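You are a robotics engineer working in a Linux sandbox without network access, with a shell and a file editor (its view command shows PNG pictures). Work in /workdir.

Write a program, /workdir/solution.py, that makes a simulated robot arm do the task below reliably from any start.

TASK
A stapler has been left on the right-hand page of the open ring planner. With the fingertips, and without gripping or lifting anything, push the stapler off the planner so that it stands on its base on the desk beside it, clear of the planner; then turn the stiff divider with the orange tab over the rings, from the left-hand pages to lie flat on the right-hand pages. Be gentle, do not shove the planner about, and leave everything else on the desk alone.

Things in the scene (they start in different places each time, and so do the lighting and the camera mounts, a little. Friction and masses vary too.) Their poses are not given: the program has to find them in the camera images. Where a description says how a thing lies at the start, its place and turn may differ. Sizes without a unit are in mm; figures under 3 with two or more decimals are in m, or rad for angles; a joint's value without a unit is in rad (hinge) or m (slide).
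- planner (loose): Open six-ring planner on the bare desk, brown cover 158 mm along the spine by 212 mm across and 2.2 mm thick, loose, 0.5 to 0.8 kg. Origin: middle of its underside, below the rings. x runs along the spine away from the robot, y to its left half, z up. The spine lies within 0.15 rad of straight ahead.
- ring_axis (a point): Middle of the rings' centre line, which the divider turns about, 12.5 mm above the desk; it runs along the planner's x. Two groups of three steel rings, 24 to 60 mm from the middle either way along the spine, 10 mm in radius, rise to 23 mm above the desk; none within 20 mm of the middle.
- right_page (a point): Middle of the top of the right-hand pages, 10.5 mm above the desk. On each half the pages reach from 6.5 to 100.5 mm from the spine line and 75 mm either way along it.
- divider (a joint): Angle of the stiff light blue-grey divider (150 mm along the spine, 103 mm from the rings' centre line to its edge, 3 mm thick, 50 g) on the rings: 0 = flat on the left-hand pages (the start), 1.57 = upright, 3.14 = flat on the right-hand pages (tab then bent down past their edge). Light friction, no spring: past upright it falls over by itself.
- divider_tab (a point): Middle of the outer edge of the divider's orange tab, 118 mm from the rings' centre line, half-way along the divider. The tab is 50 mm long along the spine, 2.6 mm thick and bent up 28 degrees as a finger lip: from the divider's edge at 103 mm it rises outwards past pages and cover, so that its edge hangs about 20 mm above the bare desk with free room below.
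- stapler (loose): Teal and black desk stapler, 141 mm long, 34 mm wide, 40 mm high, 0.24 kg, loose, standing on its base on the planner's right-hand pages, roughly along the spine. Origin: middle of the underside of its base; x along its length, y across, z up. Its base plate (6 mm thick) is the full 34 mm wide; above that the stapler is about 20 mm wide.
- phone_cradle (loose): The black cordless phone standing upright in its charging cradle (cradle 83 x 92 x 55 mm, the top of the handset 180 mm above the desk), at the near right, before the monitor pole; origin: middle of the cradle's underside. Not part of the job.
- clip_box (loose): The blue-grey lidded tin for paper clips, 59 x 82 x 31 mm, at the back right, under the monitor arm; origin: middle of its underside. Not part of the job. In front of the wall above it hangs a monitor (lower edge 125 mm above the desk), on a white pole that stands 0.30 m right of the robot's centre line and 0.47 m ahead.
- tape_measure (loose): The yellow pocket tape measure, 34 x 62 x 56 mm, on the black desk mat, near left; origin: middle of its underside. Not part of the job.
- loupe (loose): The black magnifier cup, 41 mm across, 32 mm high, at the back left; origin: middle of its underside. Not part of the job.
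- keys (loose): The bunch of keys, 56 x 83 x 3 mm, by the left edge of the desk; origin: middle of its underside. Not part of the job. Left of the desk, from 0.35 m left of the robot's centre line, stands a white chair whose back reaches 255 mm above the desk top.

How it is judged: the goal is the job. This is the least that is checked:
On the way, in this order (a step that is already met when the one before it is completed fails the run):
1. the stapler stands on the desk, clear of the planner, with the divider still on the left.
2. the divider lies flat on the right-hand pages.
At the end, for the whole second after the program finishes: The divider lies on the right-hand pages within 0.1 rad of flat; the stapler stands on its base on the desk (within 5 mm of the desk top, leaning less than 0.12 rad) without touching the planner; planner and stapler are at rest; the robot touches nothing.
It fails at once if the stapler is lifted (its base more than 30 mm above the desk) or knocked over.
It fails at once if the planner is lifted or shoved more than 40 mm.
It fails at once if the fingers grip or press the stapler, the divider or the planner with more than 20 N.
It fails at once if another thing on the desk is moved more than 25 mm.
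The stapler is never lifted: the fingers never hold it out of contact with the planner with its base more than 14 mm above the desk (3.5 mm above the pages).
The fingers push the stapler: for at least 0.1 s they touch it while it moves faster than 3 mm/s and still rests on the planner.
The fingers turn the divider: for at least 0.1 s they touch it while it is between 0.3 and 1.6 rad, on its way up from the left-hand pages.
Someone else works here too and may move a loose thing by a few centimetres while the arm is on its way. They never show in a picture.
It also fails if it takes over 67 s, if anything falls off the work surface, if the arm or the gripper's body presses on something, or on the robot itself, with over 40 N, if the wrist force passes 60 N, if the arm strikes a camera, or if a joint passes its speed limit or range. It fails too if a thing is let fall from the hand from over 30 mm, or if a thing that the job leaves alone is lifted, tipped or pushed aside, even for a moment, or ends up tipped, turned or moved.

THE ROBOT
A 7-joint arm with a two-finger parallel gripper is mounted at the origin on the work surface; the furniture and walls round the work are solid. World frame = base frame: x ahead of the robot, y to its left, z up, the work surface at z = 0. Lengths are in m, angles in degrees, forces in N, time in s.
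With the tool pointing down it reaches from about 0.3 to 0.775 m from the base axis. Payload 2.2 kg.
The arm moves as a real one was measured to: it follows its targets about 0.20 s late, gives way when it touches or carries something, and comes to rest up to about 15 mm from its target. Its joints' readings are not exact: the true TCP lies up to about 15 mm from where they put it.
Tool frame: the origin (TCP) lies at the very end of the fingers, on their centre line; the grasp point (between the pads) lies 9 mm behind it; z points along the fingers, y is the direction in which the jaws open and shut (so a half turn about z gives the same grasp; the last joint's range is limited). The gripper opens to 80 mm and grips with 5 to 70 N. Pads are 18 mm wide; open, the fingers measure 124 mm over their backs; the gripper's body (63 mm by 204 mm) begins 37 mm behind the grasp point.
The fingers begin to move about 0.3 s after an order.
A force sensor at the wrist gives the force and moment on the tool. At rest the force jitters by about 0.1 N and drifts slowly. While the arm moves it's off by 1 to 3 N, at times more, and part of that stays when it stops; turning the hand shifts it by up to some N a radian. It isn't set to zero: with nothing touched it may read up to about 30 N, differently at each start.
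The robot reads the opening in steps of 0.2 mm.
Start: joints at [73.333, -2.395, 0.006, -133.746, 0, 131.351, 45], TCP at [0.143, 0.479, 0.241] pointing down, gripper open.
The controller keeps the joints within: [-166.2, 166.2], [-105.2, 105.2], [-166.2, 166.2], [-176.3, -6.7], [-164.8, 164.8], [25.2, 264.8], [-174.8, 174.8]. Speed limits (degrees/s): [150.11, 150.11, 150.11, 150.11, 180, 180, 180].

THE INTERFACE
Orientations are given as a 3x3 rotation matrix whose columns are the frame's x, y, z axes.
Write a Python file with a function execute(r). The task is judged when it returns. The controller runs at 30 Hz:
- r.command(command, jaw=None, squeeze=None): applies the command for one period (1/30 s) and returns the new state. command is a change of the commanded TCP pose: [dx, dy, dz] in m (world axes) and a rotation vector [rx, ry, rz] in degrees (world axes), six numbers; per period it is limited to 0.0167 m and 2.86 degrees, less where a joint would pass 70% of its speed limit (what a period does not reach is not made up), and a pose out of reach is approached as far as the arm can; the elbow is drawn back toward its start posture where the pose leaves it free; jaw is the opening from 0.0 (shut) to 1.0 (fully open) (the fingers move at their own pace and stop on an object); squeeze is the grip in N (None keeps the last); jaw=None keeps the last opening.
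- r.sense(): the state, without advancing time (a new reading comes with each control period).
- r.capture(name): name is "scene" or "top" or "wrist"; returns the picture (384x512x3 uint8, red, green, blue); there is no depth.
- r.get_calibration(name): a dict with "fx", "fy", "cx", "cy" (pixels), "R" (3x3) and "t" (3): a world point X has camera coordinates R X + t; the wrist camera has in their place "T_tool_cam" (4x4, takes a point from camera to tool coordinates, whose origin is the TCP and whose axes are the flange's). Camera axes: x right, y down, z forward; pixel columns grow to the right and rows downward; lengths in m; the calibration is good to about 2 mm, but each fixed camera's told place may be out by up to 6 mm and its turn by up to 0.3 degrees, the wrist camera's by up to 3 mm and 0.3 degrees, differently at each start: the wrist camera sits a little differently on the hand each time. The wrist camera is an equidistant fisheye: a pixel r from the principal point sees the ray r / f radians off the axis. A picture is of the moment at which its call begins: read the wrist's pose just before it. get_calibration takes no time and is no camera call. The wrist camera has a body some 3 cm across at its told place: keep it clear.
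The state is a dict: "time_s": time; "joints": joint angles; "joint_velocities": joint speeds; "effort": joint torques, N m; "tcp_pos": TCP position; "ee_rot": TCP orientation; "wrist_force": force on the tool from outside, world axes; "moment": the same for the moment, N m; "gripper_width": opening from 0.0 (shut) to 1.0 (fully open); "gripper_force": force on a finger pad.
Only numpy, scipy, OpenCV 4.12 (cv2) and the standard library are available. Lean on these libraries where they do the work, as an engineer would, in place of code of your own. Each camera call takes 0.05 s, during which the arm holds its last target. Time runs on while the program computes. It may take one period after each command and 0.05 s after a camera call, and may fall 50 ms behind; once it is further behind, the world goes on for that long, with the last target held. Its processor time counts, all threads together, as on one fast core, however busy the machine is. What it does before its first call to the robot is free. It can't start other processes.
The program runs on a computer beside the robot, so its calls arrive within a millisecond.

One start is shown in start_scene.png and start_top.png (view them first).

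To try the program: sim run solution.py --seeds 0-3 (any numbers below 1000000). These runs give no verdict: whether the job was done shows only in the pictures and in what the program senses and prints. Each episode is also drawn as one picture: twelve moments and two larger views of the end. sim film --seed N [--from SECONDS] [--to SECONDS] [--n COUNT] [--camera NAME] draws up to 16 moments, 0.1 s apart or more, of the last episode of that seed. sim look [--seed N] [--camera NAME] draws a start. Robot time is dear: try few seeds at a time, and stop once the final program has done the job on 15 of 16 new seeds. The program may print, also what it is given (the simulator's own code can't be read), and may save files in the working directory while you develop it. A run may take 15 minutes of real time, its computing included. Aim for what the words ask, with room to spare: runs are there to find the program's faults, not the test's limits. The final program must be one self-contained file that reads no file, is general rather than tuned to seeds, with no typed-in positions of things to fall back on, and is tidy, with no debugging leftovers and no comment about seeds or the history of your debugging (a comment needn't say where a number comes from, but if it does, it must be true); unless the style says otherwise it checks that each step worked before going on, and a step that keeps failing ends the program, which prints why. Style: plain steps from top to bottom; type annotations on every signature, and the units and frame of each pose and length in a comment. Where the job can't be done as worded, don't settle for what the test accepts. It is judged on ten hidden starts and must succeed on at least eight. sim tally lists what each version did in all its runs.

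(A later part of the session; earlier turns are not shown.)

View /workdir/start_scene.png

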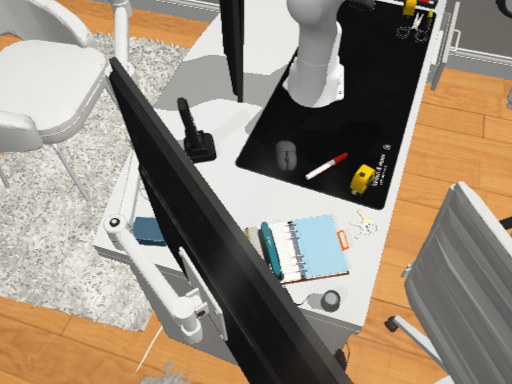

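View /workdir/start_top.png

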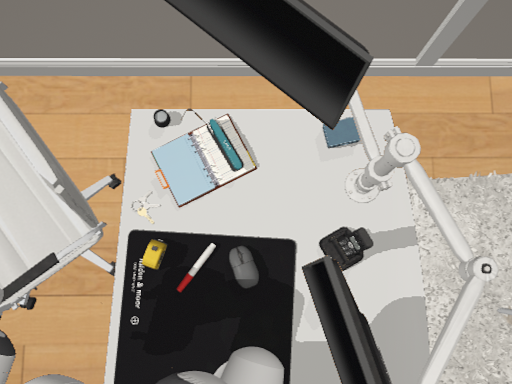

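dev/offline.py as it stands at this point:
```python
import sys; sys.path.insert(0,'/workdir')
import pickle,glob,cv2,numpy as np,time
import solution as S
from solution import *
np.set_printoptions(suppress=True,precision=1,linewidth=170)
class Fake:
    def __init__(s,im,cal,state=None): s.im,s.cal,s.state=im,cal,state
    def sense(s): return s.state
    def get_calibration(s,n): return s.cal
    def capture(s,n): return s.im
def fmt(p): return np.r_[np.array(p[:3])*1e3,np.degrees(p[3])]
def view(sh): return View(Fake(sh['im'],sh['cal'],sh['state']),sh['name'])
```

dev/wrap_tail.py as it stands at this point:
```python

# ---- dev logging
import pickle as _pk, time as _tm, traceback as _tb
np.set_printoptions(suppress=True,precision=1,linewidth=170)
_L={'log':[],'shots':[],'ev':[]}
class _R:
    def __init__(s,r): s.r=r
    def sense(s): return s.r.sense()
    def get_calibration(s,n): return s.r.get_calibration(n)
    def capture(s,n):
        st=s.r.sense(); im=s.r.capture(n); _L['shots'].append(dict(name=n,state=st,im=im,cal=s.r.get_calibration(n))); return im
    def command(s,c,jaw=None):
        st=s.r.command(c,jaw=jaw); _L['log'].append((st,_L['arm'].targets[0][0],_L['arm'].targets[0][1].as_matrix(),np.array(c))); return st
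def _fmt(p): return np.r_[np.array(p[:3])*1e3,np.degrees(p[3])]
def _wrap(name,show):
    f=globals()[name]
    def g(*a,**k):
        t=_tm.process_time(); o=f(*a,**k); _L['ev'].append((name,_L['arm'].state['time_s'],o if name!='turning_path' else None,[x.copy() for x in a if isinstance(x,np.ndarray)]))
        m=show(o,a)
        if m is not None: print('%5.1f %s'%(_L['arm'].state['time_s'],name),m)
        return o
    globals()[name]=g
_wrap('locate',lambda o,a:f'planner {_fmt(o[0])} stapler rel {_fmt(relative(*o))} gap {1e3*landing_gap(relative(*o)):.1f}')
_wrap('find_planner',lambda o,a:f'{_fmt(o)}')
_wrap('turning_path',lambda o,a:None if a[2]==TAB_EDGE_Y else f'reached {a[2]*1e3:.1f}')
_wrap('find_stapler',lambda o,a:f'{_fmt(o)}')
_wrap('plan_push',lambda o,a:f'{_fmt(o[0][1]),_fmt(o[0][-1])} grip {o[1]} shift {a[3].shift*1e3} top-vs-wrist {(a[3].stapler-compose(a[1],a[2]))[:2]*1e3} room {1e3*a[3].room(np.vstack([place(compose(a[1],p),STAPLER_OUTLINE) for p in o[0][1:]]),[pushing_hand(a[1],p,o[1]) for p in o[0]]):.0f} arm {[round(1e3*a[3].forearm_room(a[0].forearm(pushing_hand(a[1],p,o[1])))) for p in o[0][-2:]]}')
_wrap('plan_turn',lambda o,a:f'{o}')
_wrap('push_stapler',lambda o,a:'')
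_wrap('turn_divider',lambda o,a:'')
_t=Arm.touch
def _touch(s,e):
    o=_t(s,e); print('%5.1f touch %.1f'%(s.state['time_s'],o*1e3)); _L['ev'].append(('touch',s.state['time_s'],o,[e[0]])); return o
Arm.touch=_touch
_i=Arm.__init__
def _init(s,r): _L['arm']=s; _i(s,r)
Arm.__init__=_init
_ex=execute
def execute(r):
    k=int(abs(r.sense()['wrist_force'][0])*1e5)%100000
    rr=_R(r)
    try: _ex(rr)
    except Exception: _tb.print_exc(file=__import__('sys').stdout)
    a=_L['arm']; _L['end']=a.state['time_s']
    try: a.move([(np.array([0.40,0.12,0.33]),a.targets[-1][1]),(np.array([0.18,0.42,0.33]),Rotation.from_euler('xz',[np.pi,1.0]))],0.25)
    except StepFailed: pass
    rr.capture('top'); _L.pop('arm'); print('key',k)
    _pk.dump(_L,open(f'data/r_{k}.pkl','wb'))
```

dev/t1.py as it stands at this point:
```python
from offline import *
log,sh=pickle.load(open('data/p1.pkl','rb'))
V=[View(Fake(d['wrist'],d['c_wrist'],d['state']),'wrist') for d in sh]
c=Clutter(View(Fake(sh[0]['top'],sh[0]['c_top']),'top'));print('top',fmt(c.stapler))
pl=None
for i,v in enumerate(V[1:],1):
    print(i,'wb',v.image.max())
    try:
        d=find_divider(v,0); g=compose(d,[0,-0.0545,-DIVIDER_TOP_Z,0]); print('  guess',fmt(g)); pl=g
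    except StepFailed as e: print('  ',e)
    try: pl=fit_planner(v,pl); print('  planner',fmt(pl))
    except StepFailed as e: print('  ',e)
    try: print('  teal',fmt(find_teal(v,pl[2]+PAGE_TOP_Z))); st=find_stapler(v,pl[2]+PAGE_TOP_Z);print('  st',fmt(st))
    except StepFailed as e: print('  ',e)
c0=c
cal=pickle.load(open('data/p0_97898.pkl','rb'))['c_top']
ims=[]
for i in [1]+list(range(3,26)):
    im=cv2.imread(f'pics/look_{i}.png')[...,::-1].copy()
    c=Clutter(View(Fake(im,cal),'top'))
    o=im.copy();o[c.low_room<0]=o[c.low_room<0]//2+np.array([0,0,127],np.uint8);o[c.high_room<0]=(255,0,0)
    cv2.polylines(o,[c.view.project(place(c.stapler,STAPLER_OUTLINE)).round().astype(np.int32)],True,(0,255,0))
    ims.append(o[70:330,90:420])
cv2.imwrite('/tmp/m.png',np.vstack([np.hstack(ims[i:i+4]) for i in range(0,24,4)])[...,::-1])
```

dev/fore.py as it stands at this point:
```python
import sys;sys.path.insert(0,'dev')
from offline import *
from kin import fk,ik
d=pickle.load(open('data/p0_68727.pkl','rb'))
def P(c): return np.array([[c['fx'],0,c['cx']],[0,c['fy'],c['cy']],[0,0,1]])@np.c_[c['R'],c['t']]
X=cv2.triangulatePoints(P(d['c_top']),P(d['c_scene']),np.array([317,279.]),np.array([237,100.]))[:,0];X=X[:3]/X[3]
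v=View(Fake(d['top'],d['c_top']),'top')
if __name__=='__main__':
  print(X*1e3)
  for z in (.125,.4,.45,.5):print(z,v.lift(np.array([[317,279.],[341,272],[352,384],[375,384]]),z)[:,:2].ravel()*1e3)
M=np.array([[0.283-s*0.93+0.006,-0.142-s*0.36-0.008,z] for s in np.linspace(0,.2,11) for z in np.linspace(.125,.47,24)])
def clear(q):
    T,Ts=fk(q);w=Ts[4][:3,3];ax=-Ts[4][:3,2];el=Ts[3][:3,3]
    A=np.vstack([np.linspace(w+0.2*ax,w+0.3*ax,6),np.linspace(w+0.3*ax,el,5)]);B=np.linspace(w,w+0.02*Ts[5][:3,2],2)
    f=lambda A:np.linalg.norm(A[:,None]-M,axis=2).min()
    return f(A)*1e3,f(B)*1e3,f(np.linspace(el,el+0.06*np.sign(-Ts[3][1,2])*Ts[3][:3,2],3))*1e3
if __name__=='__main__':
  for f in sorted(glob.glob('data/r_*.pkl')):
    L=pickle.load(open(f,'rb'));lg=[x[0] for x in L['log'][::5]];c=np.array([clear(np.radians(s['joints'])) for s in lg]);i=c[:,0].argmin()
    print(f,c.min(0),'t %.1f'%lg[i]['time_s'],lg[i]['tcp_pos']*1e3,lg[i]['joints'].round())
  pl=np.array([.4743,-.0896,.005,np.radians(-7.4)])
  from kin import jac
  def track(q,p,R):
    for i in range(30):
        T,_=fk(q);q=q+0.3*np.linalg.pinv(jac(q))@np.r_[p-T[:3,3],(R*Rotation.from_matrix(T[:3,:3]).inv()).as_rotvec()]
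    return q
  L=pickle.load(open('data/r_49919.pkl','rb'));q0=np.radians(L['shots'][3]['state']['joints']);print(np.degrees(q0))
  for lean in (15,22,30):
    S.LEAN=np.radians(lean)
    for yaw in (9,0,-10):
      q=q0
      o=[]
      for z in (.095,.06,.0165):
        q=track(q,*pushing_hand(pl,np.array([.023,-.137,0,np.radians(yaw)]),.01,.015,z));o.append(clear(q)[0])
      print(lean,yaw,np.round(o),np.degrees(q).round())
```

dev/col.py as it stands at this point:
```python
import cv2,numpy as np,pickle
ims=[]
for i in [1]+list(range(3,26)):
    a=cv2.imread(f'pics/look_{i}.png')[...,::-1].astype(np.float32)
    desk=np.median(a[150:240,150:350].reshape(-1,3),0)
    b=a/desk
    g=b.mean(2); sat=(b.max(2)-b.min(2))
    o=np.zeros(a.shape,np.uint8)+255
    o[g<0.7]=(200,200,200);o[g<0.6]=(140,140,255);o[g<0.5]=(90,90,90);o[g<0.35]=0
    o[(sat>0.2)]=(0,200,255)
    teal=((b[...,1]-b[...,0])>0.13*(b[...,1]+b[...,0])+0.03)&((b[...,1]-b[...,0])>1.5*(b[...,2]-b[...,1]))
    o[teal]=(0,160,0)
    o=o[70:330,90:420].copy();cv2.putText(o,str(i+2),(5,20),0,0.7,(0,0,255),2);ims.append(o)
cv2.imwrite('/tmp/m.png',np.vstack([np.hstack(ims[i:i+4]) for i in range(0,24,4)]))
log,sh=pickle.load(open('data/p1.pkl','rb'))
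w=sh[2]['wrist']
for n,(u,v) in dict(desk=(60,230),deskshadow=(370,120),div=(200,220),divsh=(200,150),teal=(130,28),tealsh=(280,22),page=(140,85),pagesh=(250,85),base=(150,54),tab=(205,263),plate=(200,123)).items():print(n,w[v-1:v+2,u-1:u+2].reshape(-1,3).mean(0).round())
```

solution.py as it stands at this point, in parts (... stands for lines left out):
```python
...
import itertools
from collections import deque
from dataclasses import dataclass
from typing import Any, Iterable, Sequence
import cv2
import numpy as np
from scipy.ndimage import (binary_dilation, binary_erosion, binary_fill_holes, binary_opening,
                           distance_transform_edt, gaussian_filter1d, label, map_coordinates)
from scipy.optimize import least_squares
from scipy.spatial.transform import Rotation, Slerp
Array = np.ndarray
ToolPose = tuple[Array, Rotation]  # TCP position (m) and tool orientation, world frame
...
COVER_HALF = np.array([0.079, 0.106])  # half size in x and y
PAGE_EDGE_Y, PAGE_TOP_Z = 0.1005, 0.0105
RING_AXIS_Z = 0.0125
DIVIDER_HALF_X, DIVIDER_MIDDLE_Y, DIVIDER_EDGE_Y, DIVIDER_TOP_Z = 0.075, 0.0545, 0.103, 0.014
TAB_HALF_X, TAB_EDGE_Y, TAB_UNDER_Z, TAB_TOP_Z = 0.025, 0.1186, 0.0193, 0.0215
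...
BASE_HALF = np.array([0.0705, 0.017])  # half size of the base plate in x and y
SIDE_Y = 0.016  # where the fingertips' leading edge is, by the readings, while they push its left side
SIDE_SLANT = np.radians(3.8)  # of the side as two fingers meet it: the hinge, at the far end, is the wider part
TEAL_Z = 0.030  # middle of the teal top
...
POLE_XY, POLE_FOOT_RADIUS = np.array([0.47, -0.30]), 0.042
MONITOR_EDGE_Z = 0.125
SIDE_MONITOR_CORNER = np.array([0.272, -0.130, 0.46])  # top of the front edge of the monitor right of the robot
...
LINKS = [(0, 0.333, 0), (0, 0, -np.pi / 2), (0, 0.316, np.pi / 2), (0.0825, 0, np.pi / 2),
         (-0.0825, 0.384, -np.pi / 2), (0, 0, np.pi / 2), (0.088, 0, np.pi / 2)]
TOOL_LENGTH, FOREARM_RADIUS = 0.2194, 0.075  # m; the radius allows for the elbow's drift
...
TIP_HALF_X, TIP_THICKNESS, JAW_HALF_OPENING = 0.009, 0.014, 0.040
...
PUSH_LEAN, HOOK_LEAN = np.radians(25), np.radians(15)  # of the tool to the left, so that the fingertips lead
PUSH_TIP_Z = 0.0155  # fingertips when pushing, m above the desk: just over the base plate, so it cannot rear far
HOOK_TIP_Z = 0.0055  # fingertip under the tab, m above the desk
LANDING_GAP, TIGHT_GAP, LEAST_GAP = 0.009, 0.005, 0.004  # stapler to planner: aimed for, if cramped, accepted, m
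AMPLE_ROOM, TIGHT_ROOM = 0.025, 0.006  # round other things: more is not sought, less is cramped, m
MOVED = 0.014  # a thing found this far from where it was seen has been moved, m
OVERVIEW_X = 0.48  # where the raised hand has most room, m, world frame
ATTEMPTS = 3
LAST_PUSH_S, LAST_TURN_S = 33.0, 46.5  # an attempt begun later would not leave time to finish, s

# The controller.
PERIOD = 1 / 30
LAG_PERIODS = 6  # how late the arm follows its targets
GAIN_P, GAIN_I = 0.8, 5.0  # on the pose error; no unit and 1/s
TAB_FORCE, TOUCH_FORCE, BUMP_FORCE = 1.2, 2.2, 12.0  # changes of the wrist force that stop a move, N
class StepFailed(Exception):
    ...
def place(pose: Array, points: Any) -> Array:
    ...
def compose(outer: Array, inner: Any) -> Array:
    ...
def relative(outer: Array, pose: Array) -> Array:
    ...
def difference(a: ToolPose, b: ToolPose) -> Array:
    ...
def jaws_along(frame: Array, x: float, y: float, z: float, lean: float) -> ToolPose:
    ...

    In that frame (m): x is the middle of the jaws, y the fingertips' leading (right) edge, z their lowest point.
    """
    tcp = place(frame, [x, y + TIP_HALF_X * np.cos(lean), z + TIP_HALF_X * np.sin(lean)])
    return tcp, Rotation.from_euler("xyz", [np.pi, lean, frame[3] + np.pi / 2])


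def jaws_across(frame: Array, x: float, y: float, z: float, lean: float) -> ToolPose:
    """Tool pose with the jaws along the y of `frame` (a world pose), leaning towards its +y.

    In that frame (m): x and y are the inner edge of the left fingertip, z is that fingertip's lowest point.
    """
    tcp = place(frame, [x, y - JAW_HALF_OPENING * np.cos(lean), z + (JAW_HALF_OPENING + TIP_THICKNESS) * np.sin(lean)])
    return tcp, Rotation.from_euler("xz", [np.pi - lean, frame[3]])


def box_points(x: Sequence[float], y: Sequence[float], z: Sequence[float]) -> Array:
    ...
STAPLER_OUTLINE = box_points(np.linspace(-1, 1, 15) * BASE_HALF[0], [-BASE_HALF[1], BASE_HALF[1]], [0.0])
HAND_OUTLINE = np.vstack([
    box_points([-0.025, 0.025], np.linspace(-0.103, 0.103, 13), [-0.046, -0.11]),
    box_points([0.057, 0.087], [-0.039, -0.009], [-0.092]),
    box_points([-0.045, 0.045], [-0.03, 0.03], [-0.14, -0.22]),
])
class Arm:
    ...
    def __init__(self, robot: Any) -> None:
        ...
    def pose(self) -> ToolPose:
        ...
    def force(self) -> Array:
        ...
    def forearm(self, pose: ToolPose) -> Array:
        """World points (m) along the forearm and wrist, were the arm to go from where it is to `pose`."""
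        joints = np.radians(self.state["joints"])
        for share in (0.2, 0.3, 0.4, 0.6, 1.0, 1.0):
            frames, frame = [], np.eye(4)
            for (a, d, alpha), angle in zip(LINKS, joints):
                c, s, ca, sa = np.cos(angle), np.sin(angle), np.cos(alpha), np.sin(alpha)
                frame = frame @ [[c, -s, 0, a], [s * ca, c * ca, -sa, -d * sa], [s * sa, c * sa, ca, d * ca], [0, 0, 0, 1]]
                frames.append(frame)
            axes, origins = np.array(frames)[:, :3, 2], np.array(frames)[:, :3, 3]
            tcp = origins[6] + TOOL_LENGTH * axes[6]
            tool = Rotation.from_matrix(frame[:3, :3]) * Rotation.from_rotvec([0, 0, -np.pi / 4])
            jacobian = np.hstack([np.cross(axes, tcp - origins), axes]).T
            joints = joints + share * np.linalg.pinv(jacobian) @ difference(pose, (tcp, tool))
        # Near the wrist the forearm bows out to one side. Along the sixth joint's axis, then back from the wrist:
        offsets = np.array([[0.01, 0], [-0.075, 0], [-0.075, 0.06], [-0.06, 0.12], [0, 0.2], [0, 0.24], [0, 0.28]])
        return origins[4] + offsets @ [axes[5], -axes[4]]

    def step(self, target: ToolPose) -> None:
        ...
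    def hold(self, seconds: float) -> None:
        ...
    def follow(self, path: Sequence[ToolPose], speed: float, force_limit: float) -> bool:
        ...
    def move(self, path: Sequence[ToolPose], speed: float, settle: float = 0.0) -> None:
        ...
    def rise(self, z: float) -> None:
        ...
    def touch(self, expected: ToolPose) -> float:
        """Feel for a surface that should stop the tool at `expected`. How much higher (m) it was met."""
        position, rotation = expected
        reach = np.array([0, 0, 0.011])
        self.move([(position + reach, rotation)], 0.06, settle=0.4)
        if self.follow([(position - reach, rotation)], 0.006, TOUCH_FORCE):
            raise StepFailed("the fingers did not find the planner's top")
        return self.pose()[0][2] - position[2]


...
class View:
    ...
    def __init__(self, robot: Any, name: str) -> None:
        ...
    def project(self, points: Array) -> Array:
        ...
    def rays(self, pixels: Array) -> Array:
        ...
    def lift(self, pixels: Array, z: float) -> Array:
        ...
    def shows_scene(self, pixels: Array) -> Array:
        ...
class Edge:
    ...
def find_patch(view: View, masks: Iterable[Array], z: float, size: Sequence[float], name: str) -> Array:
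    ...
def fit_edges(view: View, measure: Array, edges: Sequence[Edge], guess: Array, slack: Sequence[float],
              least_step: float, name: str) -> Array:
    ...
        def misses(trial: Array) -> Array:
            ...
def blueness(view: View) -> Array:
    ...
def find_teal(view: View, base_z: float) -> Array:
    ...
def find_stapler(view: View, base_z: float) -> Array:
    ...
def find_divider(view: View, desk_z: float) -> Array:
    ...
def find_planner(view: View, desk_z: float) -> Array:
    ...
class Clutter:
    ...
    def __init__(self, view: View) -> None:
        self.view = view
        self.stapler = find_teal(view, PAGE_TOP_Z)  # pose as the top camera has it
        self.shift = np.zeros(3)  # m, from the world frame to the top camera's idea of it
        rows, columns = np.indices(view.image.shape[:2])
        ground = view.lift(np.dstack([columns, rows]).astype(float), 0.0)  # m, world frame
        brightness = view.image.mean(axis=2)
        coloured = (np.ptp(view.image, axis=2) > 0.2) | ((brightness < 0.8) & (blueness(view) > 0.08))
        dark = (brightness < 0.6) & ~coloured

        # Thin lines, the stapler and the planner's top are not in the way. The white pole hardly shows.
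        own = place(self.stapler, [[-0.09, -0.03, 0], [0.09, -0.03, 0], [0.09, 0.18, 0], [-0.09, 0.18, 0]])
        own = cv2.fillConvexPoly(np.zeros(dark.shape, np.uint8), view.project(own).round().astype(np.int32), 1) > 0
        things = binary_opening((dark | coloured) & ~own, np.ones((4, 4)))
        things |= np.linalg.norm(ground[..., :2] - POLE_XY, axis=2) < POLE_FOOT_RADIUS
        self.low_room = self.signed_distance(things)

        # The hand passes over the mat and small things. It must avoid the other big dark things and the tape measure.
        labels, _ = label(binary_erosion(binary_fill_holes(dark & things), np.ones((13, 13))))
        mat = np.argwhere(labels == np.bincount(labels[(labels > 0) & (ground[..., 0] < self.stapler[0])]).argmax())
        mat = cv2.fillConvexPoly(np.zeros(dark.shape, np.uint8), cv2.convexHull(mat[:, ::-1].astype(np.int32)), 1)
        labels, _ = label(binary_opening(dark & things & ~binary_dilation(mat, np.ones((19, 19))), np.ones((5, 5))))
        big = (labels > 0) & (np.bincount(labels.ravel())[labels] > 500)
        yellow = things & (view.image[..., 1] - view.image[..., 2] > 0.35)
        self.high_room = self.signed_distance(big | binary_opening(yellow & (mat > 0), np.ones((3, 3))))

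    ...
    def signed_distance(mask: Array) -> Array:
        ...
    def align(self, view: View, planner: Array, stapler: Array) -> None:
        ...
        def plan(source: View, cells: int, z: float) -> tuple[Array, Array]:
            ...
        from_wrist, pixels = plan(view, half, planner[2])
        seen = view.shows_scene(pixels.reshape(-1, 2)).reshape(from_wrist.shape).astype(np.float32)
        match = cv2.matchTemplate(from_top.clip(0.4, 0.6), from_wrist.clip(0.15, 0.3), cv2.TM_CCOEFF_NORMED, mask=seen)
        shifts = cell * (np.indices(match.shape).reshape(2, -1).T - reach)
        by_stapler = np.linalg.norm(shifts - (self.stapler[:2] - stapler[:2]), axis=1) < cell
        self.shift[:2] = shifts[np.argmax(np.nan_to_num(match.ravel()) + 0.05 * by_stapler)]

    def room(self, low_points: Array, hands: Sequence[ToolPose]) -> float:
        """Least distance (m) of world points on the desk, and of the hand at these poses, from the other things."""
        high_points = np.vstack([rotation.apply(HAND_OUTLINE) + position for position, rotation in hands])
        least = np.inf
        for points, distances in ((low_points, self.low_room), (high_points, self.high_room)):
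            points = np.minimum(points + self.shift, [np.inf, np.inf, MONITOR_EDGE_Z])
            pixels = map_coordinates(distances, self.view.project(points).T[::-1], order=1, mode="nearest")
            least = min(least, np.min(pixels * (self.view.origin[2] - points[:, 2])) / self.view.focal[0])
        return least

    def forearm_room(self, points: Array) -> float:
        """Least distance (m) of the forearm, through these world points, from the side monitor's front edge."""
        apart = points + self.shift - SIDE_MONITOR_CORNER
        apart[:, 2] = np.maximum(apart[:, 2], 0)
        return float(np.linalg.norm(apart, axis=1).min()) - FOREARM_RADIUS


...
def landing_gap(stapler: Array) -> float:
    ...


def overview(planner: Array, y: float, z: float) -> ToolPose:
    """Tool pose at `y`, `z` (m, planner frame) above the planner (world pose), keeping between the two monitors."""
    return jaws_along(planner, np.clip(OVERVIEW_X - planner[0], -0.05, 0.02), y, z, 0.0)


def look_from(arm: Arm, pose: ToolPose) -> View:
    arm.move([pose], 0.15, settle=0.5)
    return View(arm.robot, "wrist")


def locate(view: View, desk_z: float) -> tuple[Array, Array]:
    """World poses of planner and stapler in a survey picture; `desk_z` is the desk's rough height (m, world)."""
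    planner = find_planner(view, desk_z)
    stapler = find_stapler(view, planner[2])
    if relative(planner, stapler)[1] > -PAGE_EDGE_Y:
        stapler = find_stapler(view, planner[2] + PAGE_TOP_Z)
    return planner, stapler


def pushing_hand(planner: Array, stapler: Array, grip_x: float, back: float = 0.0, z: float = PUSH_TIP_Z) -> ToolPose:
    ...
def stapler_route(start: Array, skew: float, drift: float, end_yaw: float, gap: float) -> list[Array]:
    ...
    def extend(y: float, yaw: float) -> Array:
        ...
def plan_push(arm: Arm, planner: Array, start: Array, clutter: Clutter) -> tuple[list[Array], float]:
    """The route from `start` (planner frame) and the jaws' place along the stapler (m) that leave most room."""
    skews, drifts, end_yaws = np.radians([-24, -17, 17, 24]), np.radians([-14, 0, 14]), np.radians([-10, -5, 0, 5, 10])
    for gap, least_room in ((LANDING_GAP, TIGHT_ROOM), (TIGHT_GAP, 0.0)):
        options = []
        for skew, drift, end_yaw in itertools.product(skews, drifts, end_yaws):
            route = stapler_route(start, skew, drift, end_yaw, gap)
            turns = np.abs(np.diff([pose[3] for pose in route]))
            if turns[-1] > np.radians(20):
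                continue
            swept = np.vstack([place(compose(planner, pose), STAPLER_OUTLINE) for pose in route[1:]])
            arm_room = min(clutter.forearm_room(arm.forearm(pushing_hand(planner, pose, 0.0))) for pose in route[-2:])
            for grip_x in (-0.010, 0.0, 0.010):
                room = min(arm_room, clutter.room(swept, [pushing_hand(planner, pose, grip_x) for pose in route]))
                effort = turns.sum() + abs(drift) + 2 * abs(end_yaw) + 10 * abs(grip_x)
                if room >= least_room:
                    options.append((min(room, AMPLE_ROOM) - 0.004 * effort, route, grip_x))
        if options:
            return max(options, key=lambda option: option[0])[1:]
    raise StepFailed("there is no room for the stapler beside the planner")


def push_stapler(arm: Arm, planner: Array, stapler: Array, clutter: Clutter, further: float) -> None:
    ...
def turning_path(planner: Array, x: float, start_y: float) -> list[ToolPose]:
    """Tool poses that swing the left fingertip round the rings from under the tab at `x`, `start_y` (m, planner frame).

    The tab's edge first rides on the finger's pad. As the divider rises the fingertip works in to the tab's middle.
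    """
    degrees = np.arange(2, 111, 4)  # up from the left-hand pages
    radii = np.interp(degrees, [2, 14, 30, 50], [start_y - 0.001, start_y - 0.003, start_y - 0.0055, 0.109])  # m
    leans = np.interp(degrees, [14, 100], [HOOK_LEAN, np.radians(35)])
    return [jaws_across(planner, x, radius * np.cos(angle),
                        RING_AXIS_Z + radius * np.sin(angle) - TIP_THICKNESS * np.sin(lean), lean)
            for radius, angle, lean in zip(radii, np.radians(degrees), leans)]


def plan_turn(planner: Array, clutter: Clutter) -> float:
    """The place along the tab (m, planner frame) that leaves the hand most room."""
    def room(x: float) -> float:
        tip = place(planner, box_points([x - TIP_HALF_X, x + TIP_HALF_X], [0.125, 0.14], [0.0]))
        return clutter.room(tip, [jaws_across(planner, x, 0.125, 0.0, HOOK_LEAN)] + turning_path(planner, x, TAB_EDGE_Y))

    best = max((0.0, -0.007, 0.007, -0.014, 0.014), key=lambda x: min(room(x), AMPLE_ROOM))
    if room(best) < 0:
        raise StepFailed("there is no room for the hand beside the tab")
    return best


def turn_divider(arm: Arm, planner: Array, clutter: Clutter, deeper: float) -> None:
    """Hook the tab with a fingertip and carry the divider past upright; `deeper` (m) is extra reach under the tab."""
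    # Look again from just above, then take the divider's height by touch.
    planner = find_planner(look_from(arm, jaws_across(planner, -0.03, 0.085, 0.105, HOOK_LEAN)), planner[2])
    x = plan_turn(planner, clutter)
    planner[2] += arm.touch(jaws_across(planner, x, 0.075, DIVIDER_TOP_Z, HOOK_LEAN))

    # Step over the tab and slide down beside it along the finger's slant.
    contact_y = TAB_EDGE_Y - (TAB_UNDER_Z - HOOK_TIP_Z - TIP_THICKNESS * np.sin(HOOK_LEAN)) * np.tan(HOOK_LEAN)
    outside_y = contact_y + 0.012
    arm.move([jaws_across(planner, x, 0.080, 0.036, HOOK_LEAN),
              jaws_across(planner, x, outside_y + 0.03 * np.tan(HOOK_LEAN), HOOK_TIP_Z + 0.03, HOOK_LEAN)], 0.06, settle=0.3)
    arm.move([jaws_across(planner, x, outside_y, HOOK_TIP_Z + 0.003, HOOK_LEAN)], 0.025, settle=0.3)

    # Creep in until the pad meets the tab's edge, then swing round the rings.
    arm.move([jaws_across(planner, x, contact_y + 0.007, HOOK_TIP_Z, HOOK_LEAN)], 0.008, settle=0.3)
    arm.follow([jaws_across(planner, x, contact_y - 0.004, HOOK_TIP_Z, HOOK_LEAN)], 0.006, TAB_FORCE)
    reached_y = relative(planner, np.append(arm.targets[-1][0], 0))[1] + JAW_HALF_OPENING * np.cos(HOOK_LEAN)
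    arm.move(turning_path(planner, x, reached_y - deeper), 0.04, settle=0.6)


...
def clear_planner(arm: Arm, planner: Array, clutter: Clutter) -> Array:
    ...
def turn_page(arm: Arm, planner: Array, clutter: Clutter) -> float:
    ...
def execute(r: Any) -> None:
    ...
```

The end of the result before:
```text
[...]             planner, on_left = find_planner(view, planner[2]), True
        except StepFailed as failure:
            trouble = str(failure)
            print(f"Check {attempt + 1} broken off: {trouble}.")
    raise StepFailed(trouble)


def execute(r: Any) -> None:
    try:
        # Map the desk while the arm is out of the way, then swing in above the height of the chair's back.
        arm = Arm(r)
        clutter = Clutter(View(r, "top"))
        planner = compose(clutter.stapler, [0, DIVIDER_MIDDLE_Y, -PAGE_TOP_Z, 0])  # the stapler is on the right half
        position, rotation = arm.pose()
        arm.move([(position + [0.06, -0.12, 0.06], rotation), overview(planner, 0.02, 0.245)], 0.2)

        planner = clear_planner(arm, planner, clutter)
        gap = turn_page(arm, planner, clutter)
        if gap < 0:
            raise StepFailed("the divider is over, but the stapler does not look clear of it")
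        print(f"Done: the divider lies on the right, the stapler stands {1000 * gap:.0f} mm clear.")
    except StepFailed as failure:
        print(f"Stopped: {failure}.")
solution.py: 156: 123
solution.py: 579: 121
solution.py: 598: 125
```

```bash
cd /workdir; python3 - <<'E'
s=open('solution.py').read()
def rep(a,b):
    global s
    assert s.count(a)==1,(a,s.count(a))
    s=s.replace(a,b)
def between(a,b,new):
    global s
    i=s.index(a);j=s.index(b,i) if b else len(s);s=s[:i]+new+s[j:]
between("    def room(self, low_points","    def forearm_room(",'''    def least_distance(self, points: Array, distances: Array) -> float:
        """Least distance (m) of world points (m) on a map of `distances` (pixels of the top picture)."""
        points = np.minimum(points + self.shift, [np.inf, np.inf, MONITOR_EDGE_Z])  # things rise straight from there
        pixels = map_coordinates(distances, self.view.project(points).T[::-1], order=1, mode="nearest")
        return float(np.min(pixels * (self.view.origin[2] - points[:, 2])) / self.view.focal[0])

    def desk_room(self, points: Array) -> float:
        """Least distance (m) of world points (m) on the desk from the other things."""
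        return self.least_distance(points, self.to_things)

    def hand_room(self, poses: Sequence[ToolPose]) -> float:
        """Least distance (m) of the hand at these poses from the tall things."""
        points = np.vstack([rotation.apply(HAND_OUTLINE) + position for position, rotation in poses])
        return self.least_distance(points, self.to_tall_things)

''')
s=s.replace("self.low_room","self.to_things").replace("self.high_room","self.to_tall_things")
between("            swept = np.vstack(","                effort =",'''            swept = np.vstack([place(compose(planner, pose), STAPLER_OUTLINE) for pose in route[1:]])
            forearms = np.vstack([arm.forearm(pushing_hand(planner, pose, 0.0)) for pose in route[-2:]])
            route_room = min(clutter.desk_room(swept), clutter.forearm_room(forearms))
            for grip_x in (-0.010, 0.0, 0.010):
                room = min(route_room, clutter.hand_room([pushing_hand(planner, pose, grip_x) for pose in route]))
''')
between("def plan_turn(","def turn_divider(",'''def plan_turn(planner: Array, clutter: Clutter) -> float:
    """The place along the tab (m, planner frame) that leaves finger and hand most room."""
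    options = []
    for x in (0.0, -0.007, 0.007, -0.014, 0.014):
        room = clutter.hand_room([jaws_across(planner, x, 0.128, 0.0)] + turning_path(planner, x, TAB_EDGE_Y))
        fingertip = place(planner, box_points([x - TIP_HALF_X, x + TIP_HALF_X], [0.128, 0.142], [0.0]))
        if room >= 0:
            options.append((min(room, AMPLE_ROOM) + min(clutter.desk_room(fingertip), TIGHT_ROOM), x))
    if not options:
        raise StepFailed("there is no room for the hand beside the tab")
    return max(options, key=lambda option: option[0])[1]


''')
rep("def jaws_across(frame: Array, x: float, y: float, z: float, lean: float)","def jaws_across(frame: Array, x: float, y: float, z: float, lean: float = HOOK_LEAN)")
import re
s=re.sub(r"(jaws_across\([^\n]*?), HOOK_LEAN\)",r"\1)",s)
rep('''                frame = frame @ [[c, -s, 0, a], [s * ca, c * ca, -sa, -d * sa], [s * sa, c * sa, ca, d * ca], [0, 0, 0, 1]]''','''                frame = frame @ [[c, -s, 0, a], [s * ca, c * ca, -sa, -d * sa],
                                 [s * sa, c * sa, ca, d * ca], [0, 0, 0, 1]]''')
rep('''        if self.follow([(position - reach, rotation)], 0.006, TOUCH_FORCE):
            raise StepFailed("the fingers did not find the planner's top")
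        return self.pose()[0][2] - position[2]''','''        self.follow([(position - reach, rotation)], 0.006, TOUCH_FORCE)
        higher = self.pose()[0][2] - position[2]
        if abs(higher) > 0.008:
            raise StepFailed("the fingers did not meet the planner's top where it was seen")
        return higher''')
rep("33.0, 46.5","31.0, 45.0")
rep("in a survey picture","in an overview picture")
rep('''def look_from(arm: Arm, pose: ToolPose) -> View:
''','''def look_from(arm: Arm, pose: ToolPose) -> View:
    """Go to `pose` and take a wrist picture."""
''')
open('solution.py','w').write(s)
s=open('dev/wrap_tail.py').read()
between("_wrap('plan_push'","_wrap('plan_turn'","""_wrap('plan_push',lambda o,a:f'{_fmt(o[0][1]),_fmt(o[0][-1])} grip {o[1]} shift {a[3].shift*1e3} top-vs-wrist {(a[3].stapler-compose(a[1],a[2]))[:2]*1e3} desk {1e3*a[3].desk_room(np.vstack([place(compose(a[1],p),STAPLER_OUTLINE) for p in o[0][1:]])):.0f} hand {1e3*a[3].hand_room([pushing_hand(a[1],p,o[1]) for p in o[0]]):.0f} arm {[round(1e3*a[3].forearm_room(a[0].forearm(pushing_hand(a[1],p,o[1])))) for p in o[0][-2:]]}')
""")
open('dev/wrap_tail.py','w').write(s)
E
grep -n "jaws_across(" solution.py
mkdir -p data/looks; for s in $(seq 40 87); do p=$(sim look --seed $s --camera top | cut -d' ' -f2); cp $p data/looks/$s.png; done
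cat > dev/t5.py <<'E'
import sys;sys.path.insert(0,'dev')
from offline import *
cal=pickle.load(open('data/p0_97898.pkl','rb'))['c_top']
arm=Arm(Fake(None,None,pickle.load(open('data/r_49919.pkl','rb'))['shots'][1]['state']))
ims=[]
for i in range(40,88):
    im=cv2.imread(f'data/looks/{i}.png')[...,::-1].copy();v=View(Fake(im,cal),'top');o=im.copy()
    try:
        c=Clutter(v);o[c.to_things<0]=o[c.to_things<0]//2+np.array([0,0,127],np.uint8);o[c.to_tall_things<0]=(255,0,0)
        try:
            pl=compose(find_divider(v,0),[0,-0.0545,-DIVIDER_TOP_Z,0]);st=relative(pl,c.stapler);assert -.08<st[1]<-.05
        except (StepFailed,AssertionError): pl=compose(c.stapler,[0,.065,-.0105,0]);st=relative(pl,c.stapler)
        route,g=plan_push(arm,pl,st,c);sw=np.vstack([place(compose(pl,p),STAPLER_OUTLINE) for p in route[1:]])
        rm=min(c.desk_room(sw),c.hand_room([pushing_hand(pl,p,g) for p in route]),*[c.forearm_room(arm.forearm(pushing_hand(pl,p,g))) for p in route[-2:]])
        x=plan_turn(pl,c);tr=c.hand_room([jaws_across(pl,x,.128,0)]+turning_path(pl,x,.118))
        if rm<.015 or tr<.02:print(i,fmt(pl),'push room %.0f turn room %.0f'%(rm*1e3,tr*1e3))
        for p in v.project(place(compose(pl,route[-1]),STAPLER_OUTLINE)): cv2.circle(o,tuple(p.round().astype(int)),1,(0,160,0))
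    except StepFailed as e: print(i,fmt(pl),e)
    cv2.putText(o,str(i),(125,110),0,0.6,(255,255,0),2);ims.append(o[90:290,120:390])
cv2.imwrite('/tmp/m.png',np.vstack([np.hstack(ims[i:i+6]) for i in range(0,48,6)])[...,::-1])
E
python3 dev/t5.py
```

View /tmp/m.png

```text
108:def jaws_across(frame: Array, x: float, y: float, z: float, lean: float = HOOK_LEAN) -> ToolPose:
580:    return [jaws_across(planner, x, radius * np.cos(angle),
589:        room = clutter.hand_room([jaws_across(planner, x, 0.128, 0.0)] + turning_path(planner, x, TAB_EDGE_Y))
601:    planner = find_planner(look_from(arm, jaws_across(planner, -0.03, 0.085, 0.105)), planner[2])
603:    planner[2] += arm.touch(jaws_across(planner, x, 0.075, DIVIDER_TOP_Z))
608:    arm.move([jaws_across(planner, x, 0.080, 0.036),
609:              jaws_across(planner, x, outside_y + 0.03 * np.tan(HOOK_LEAN), HOOK_TIP_Z + 0.03)], 0.06, settle=0.3)
610:    arm.move([jaws_across(planner, x, outside_y, HOOK_TIP_Z + 0.003)], 0.025, settle=0.3)
613:    arm.move([jaws_across(planner, x, contact_y + 0.007, HOOK_TIP_Z)], 0.008, settle=0.3)
614:    arm.follow([jaws_across(planner, x, contact_y - 0.004, HOOK_TIP_Z)], 0.006, TAB_FORCE)
658:            view = look_from(arm, jaws_across(planner, -0.02, 0.05, 0.22 + 0.02 * attempt, 0.0))
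44 [458.  -67.7   0.  -14. ] push room 13 turn room 65
57 [449.6  63.8   0.   -0.7] there is no room for the stapler beside the planner
59 [436.5 -26.1  -0.   -0.1] push room 14 turn room 61
64 [433.3 -53.8   0.   -6.1] push room 10 turn room 57
72 [474.2 -46.3   0.    0.5] push room 10 turn room 70
73 [447.6 -49.9  -0.  -23. ] push room 12 turn room 38
80 [467.2 -78.    0.   -0.7] push room 0 turn room 59
87 [504.6 -37.    0.   10.2] push room 10 turn room 33
```

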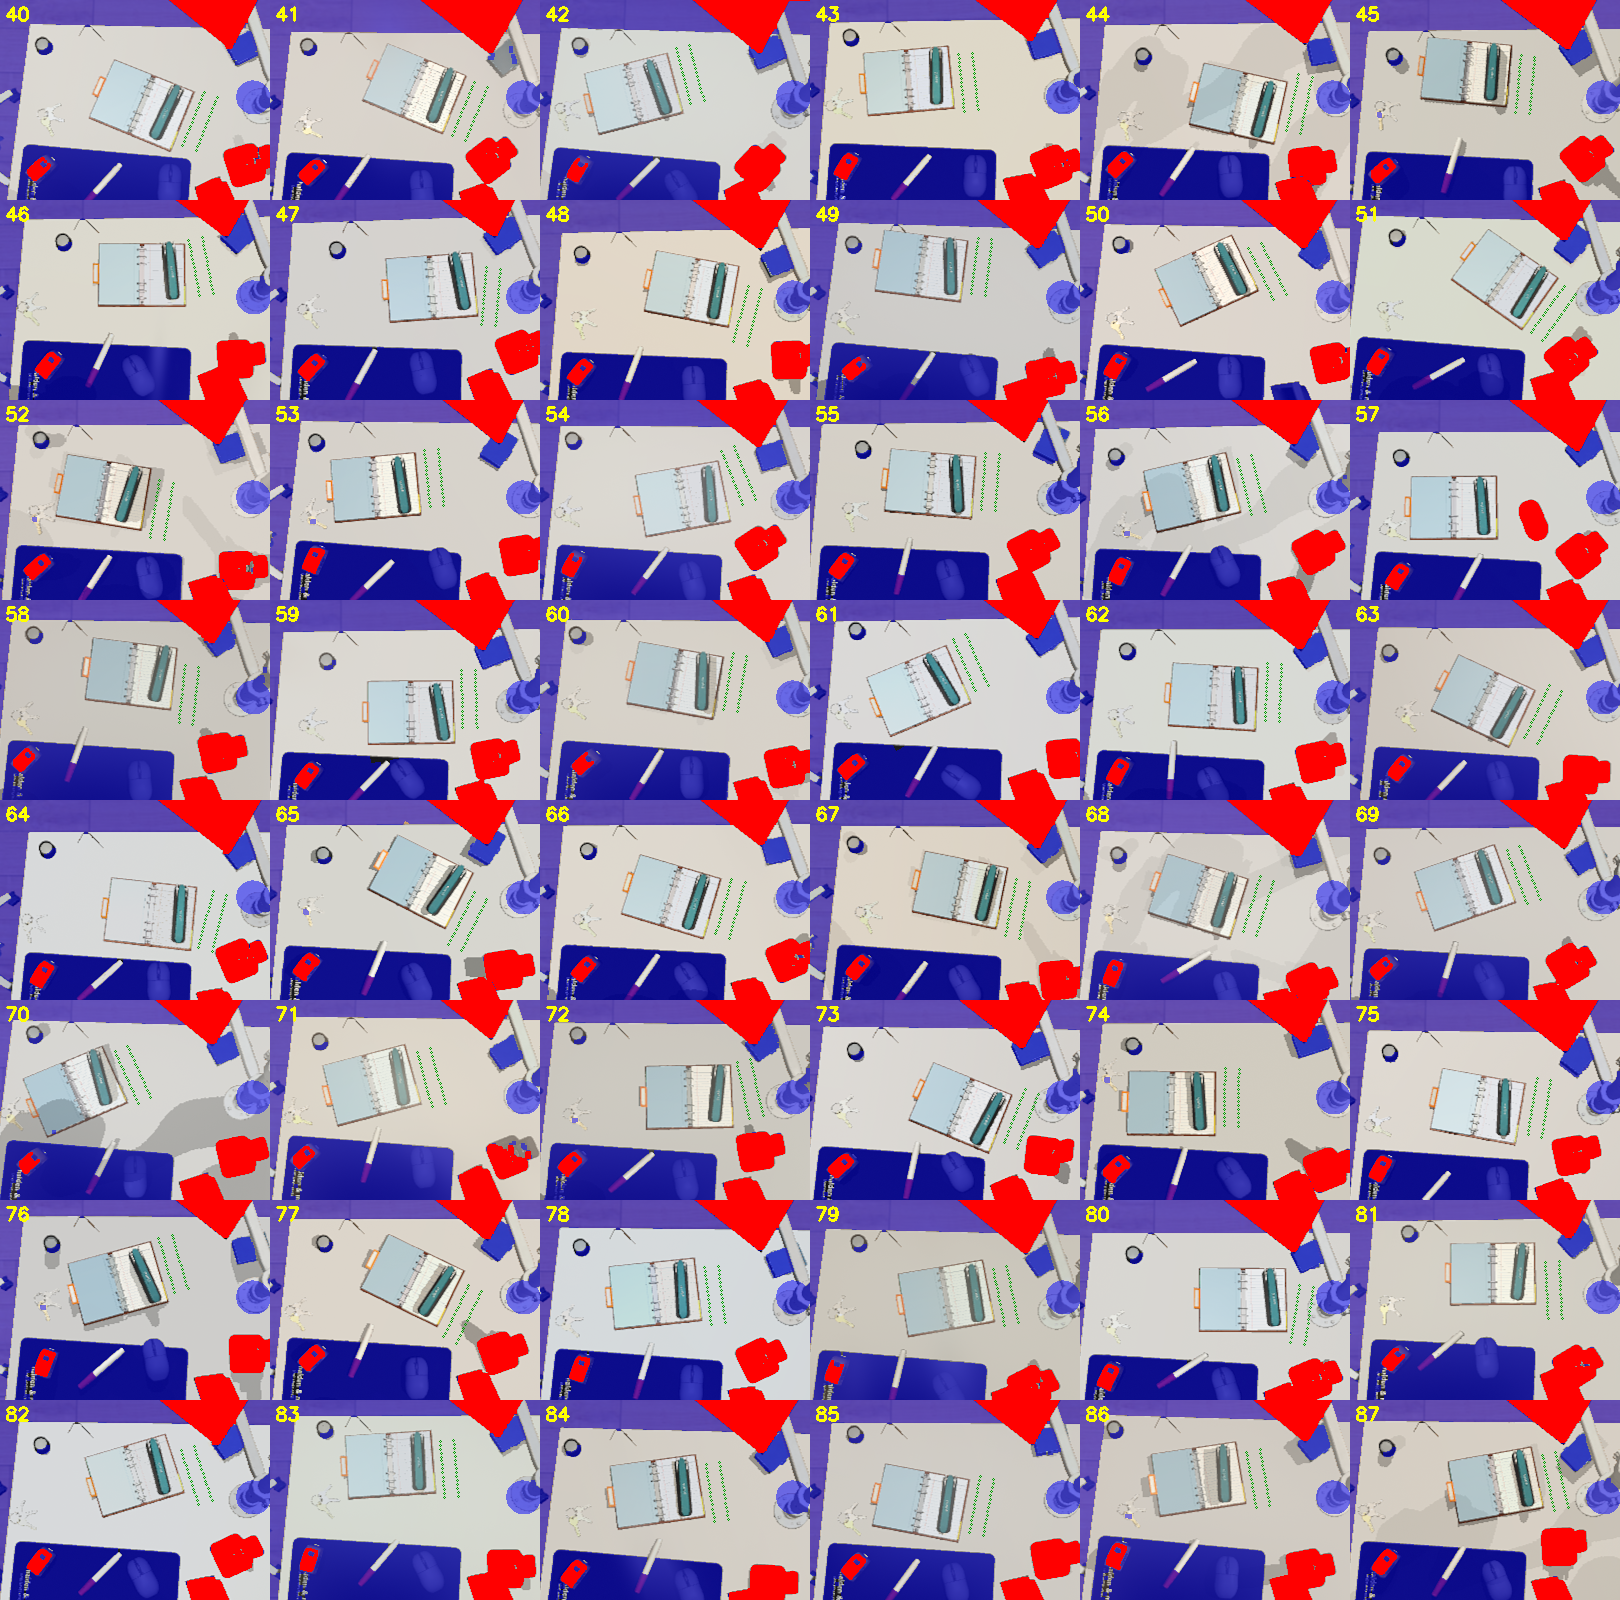

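```bash
cd /workdir; cat > dev/t6.py <<'E'
import sys;sys.path.insert(0,'dev')
from offline import *
cal=pickle.load(open('data/p0_97898.pkl','rb'))['c_top']
for i,pts in [(41,[(352,150),(350,145),(346,152)]),(71,[(365,238),(372,248)]),(65,[(328,258)]),(77,[(322,222)]),(70,[(320,215),(150,220)]),(74,[(335,238)]),(44,[(255,175)]),(76,[(167,146)])]:
    v=View(Fake(cv2.imread(f'data/looks/{i}.png')[...,::-1].copy(),cal),'top')
    print(i,[(np.round(v.image[y-1:y+2,x-1:x+2].mean((0,1))*100)) for x,y in pts])
E
python3 dev/t6.py
```

```text
41 [array([66., 70., 73.], dtype=float32), array([65., 69., 72.], dtype=float32), array([64., 69., 73.], dtype=float32)]
71 [array([61., 59., 58.], dtype=float32), array([60., 57., 56.], dtype=float32)]
65 [array([64., 64., 64.], dtype=float32)]
77 [array([72., 71., 71.], dtype=float32)]
70 [array([80., 80., 80.], dtype=float32), array([80., 79., 79.], dtype=float32)]
74 [array([70., 70., 69.], dtype=float32)]
44 [array([79., 90., 97.], dtype=float32)]
76 [array([79., 79., 79.], dtype=float32)]
```

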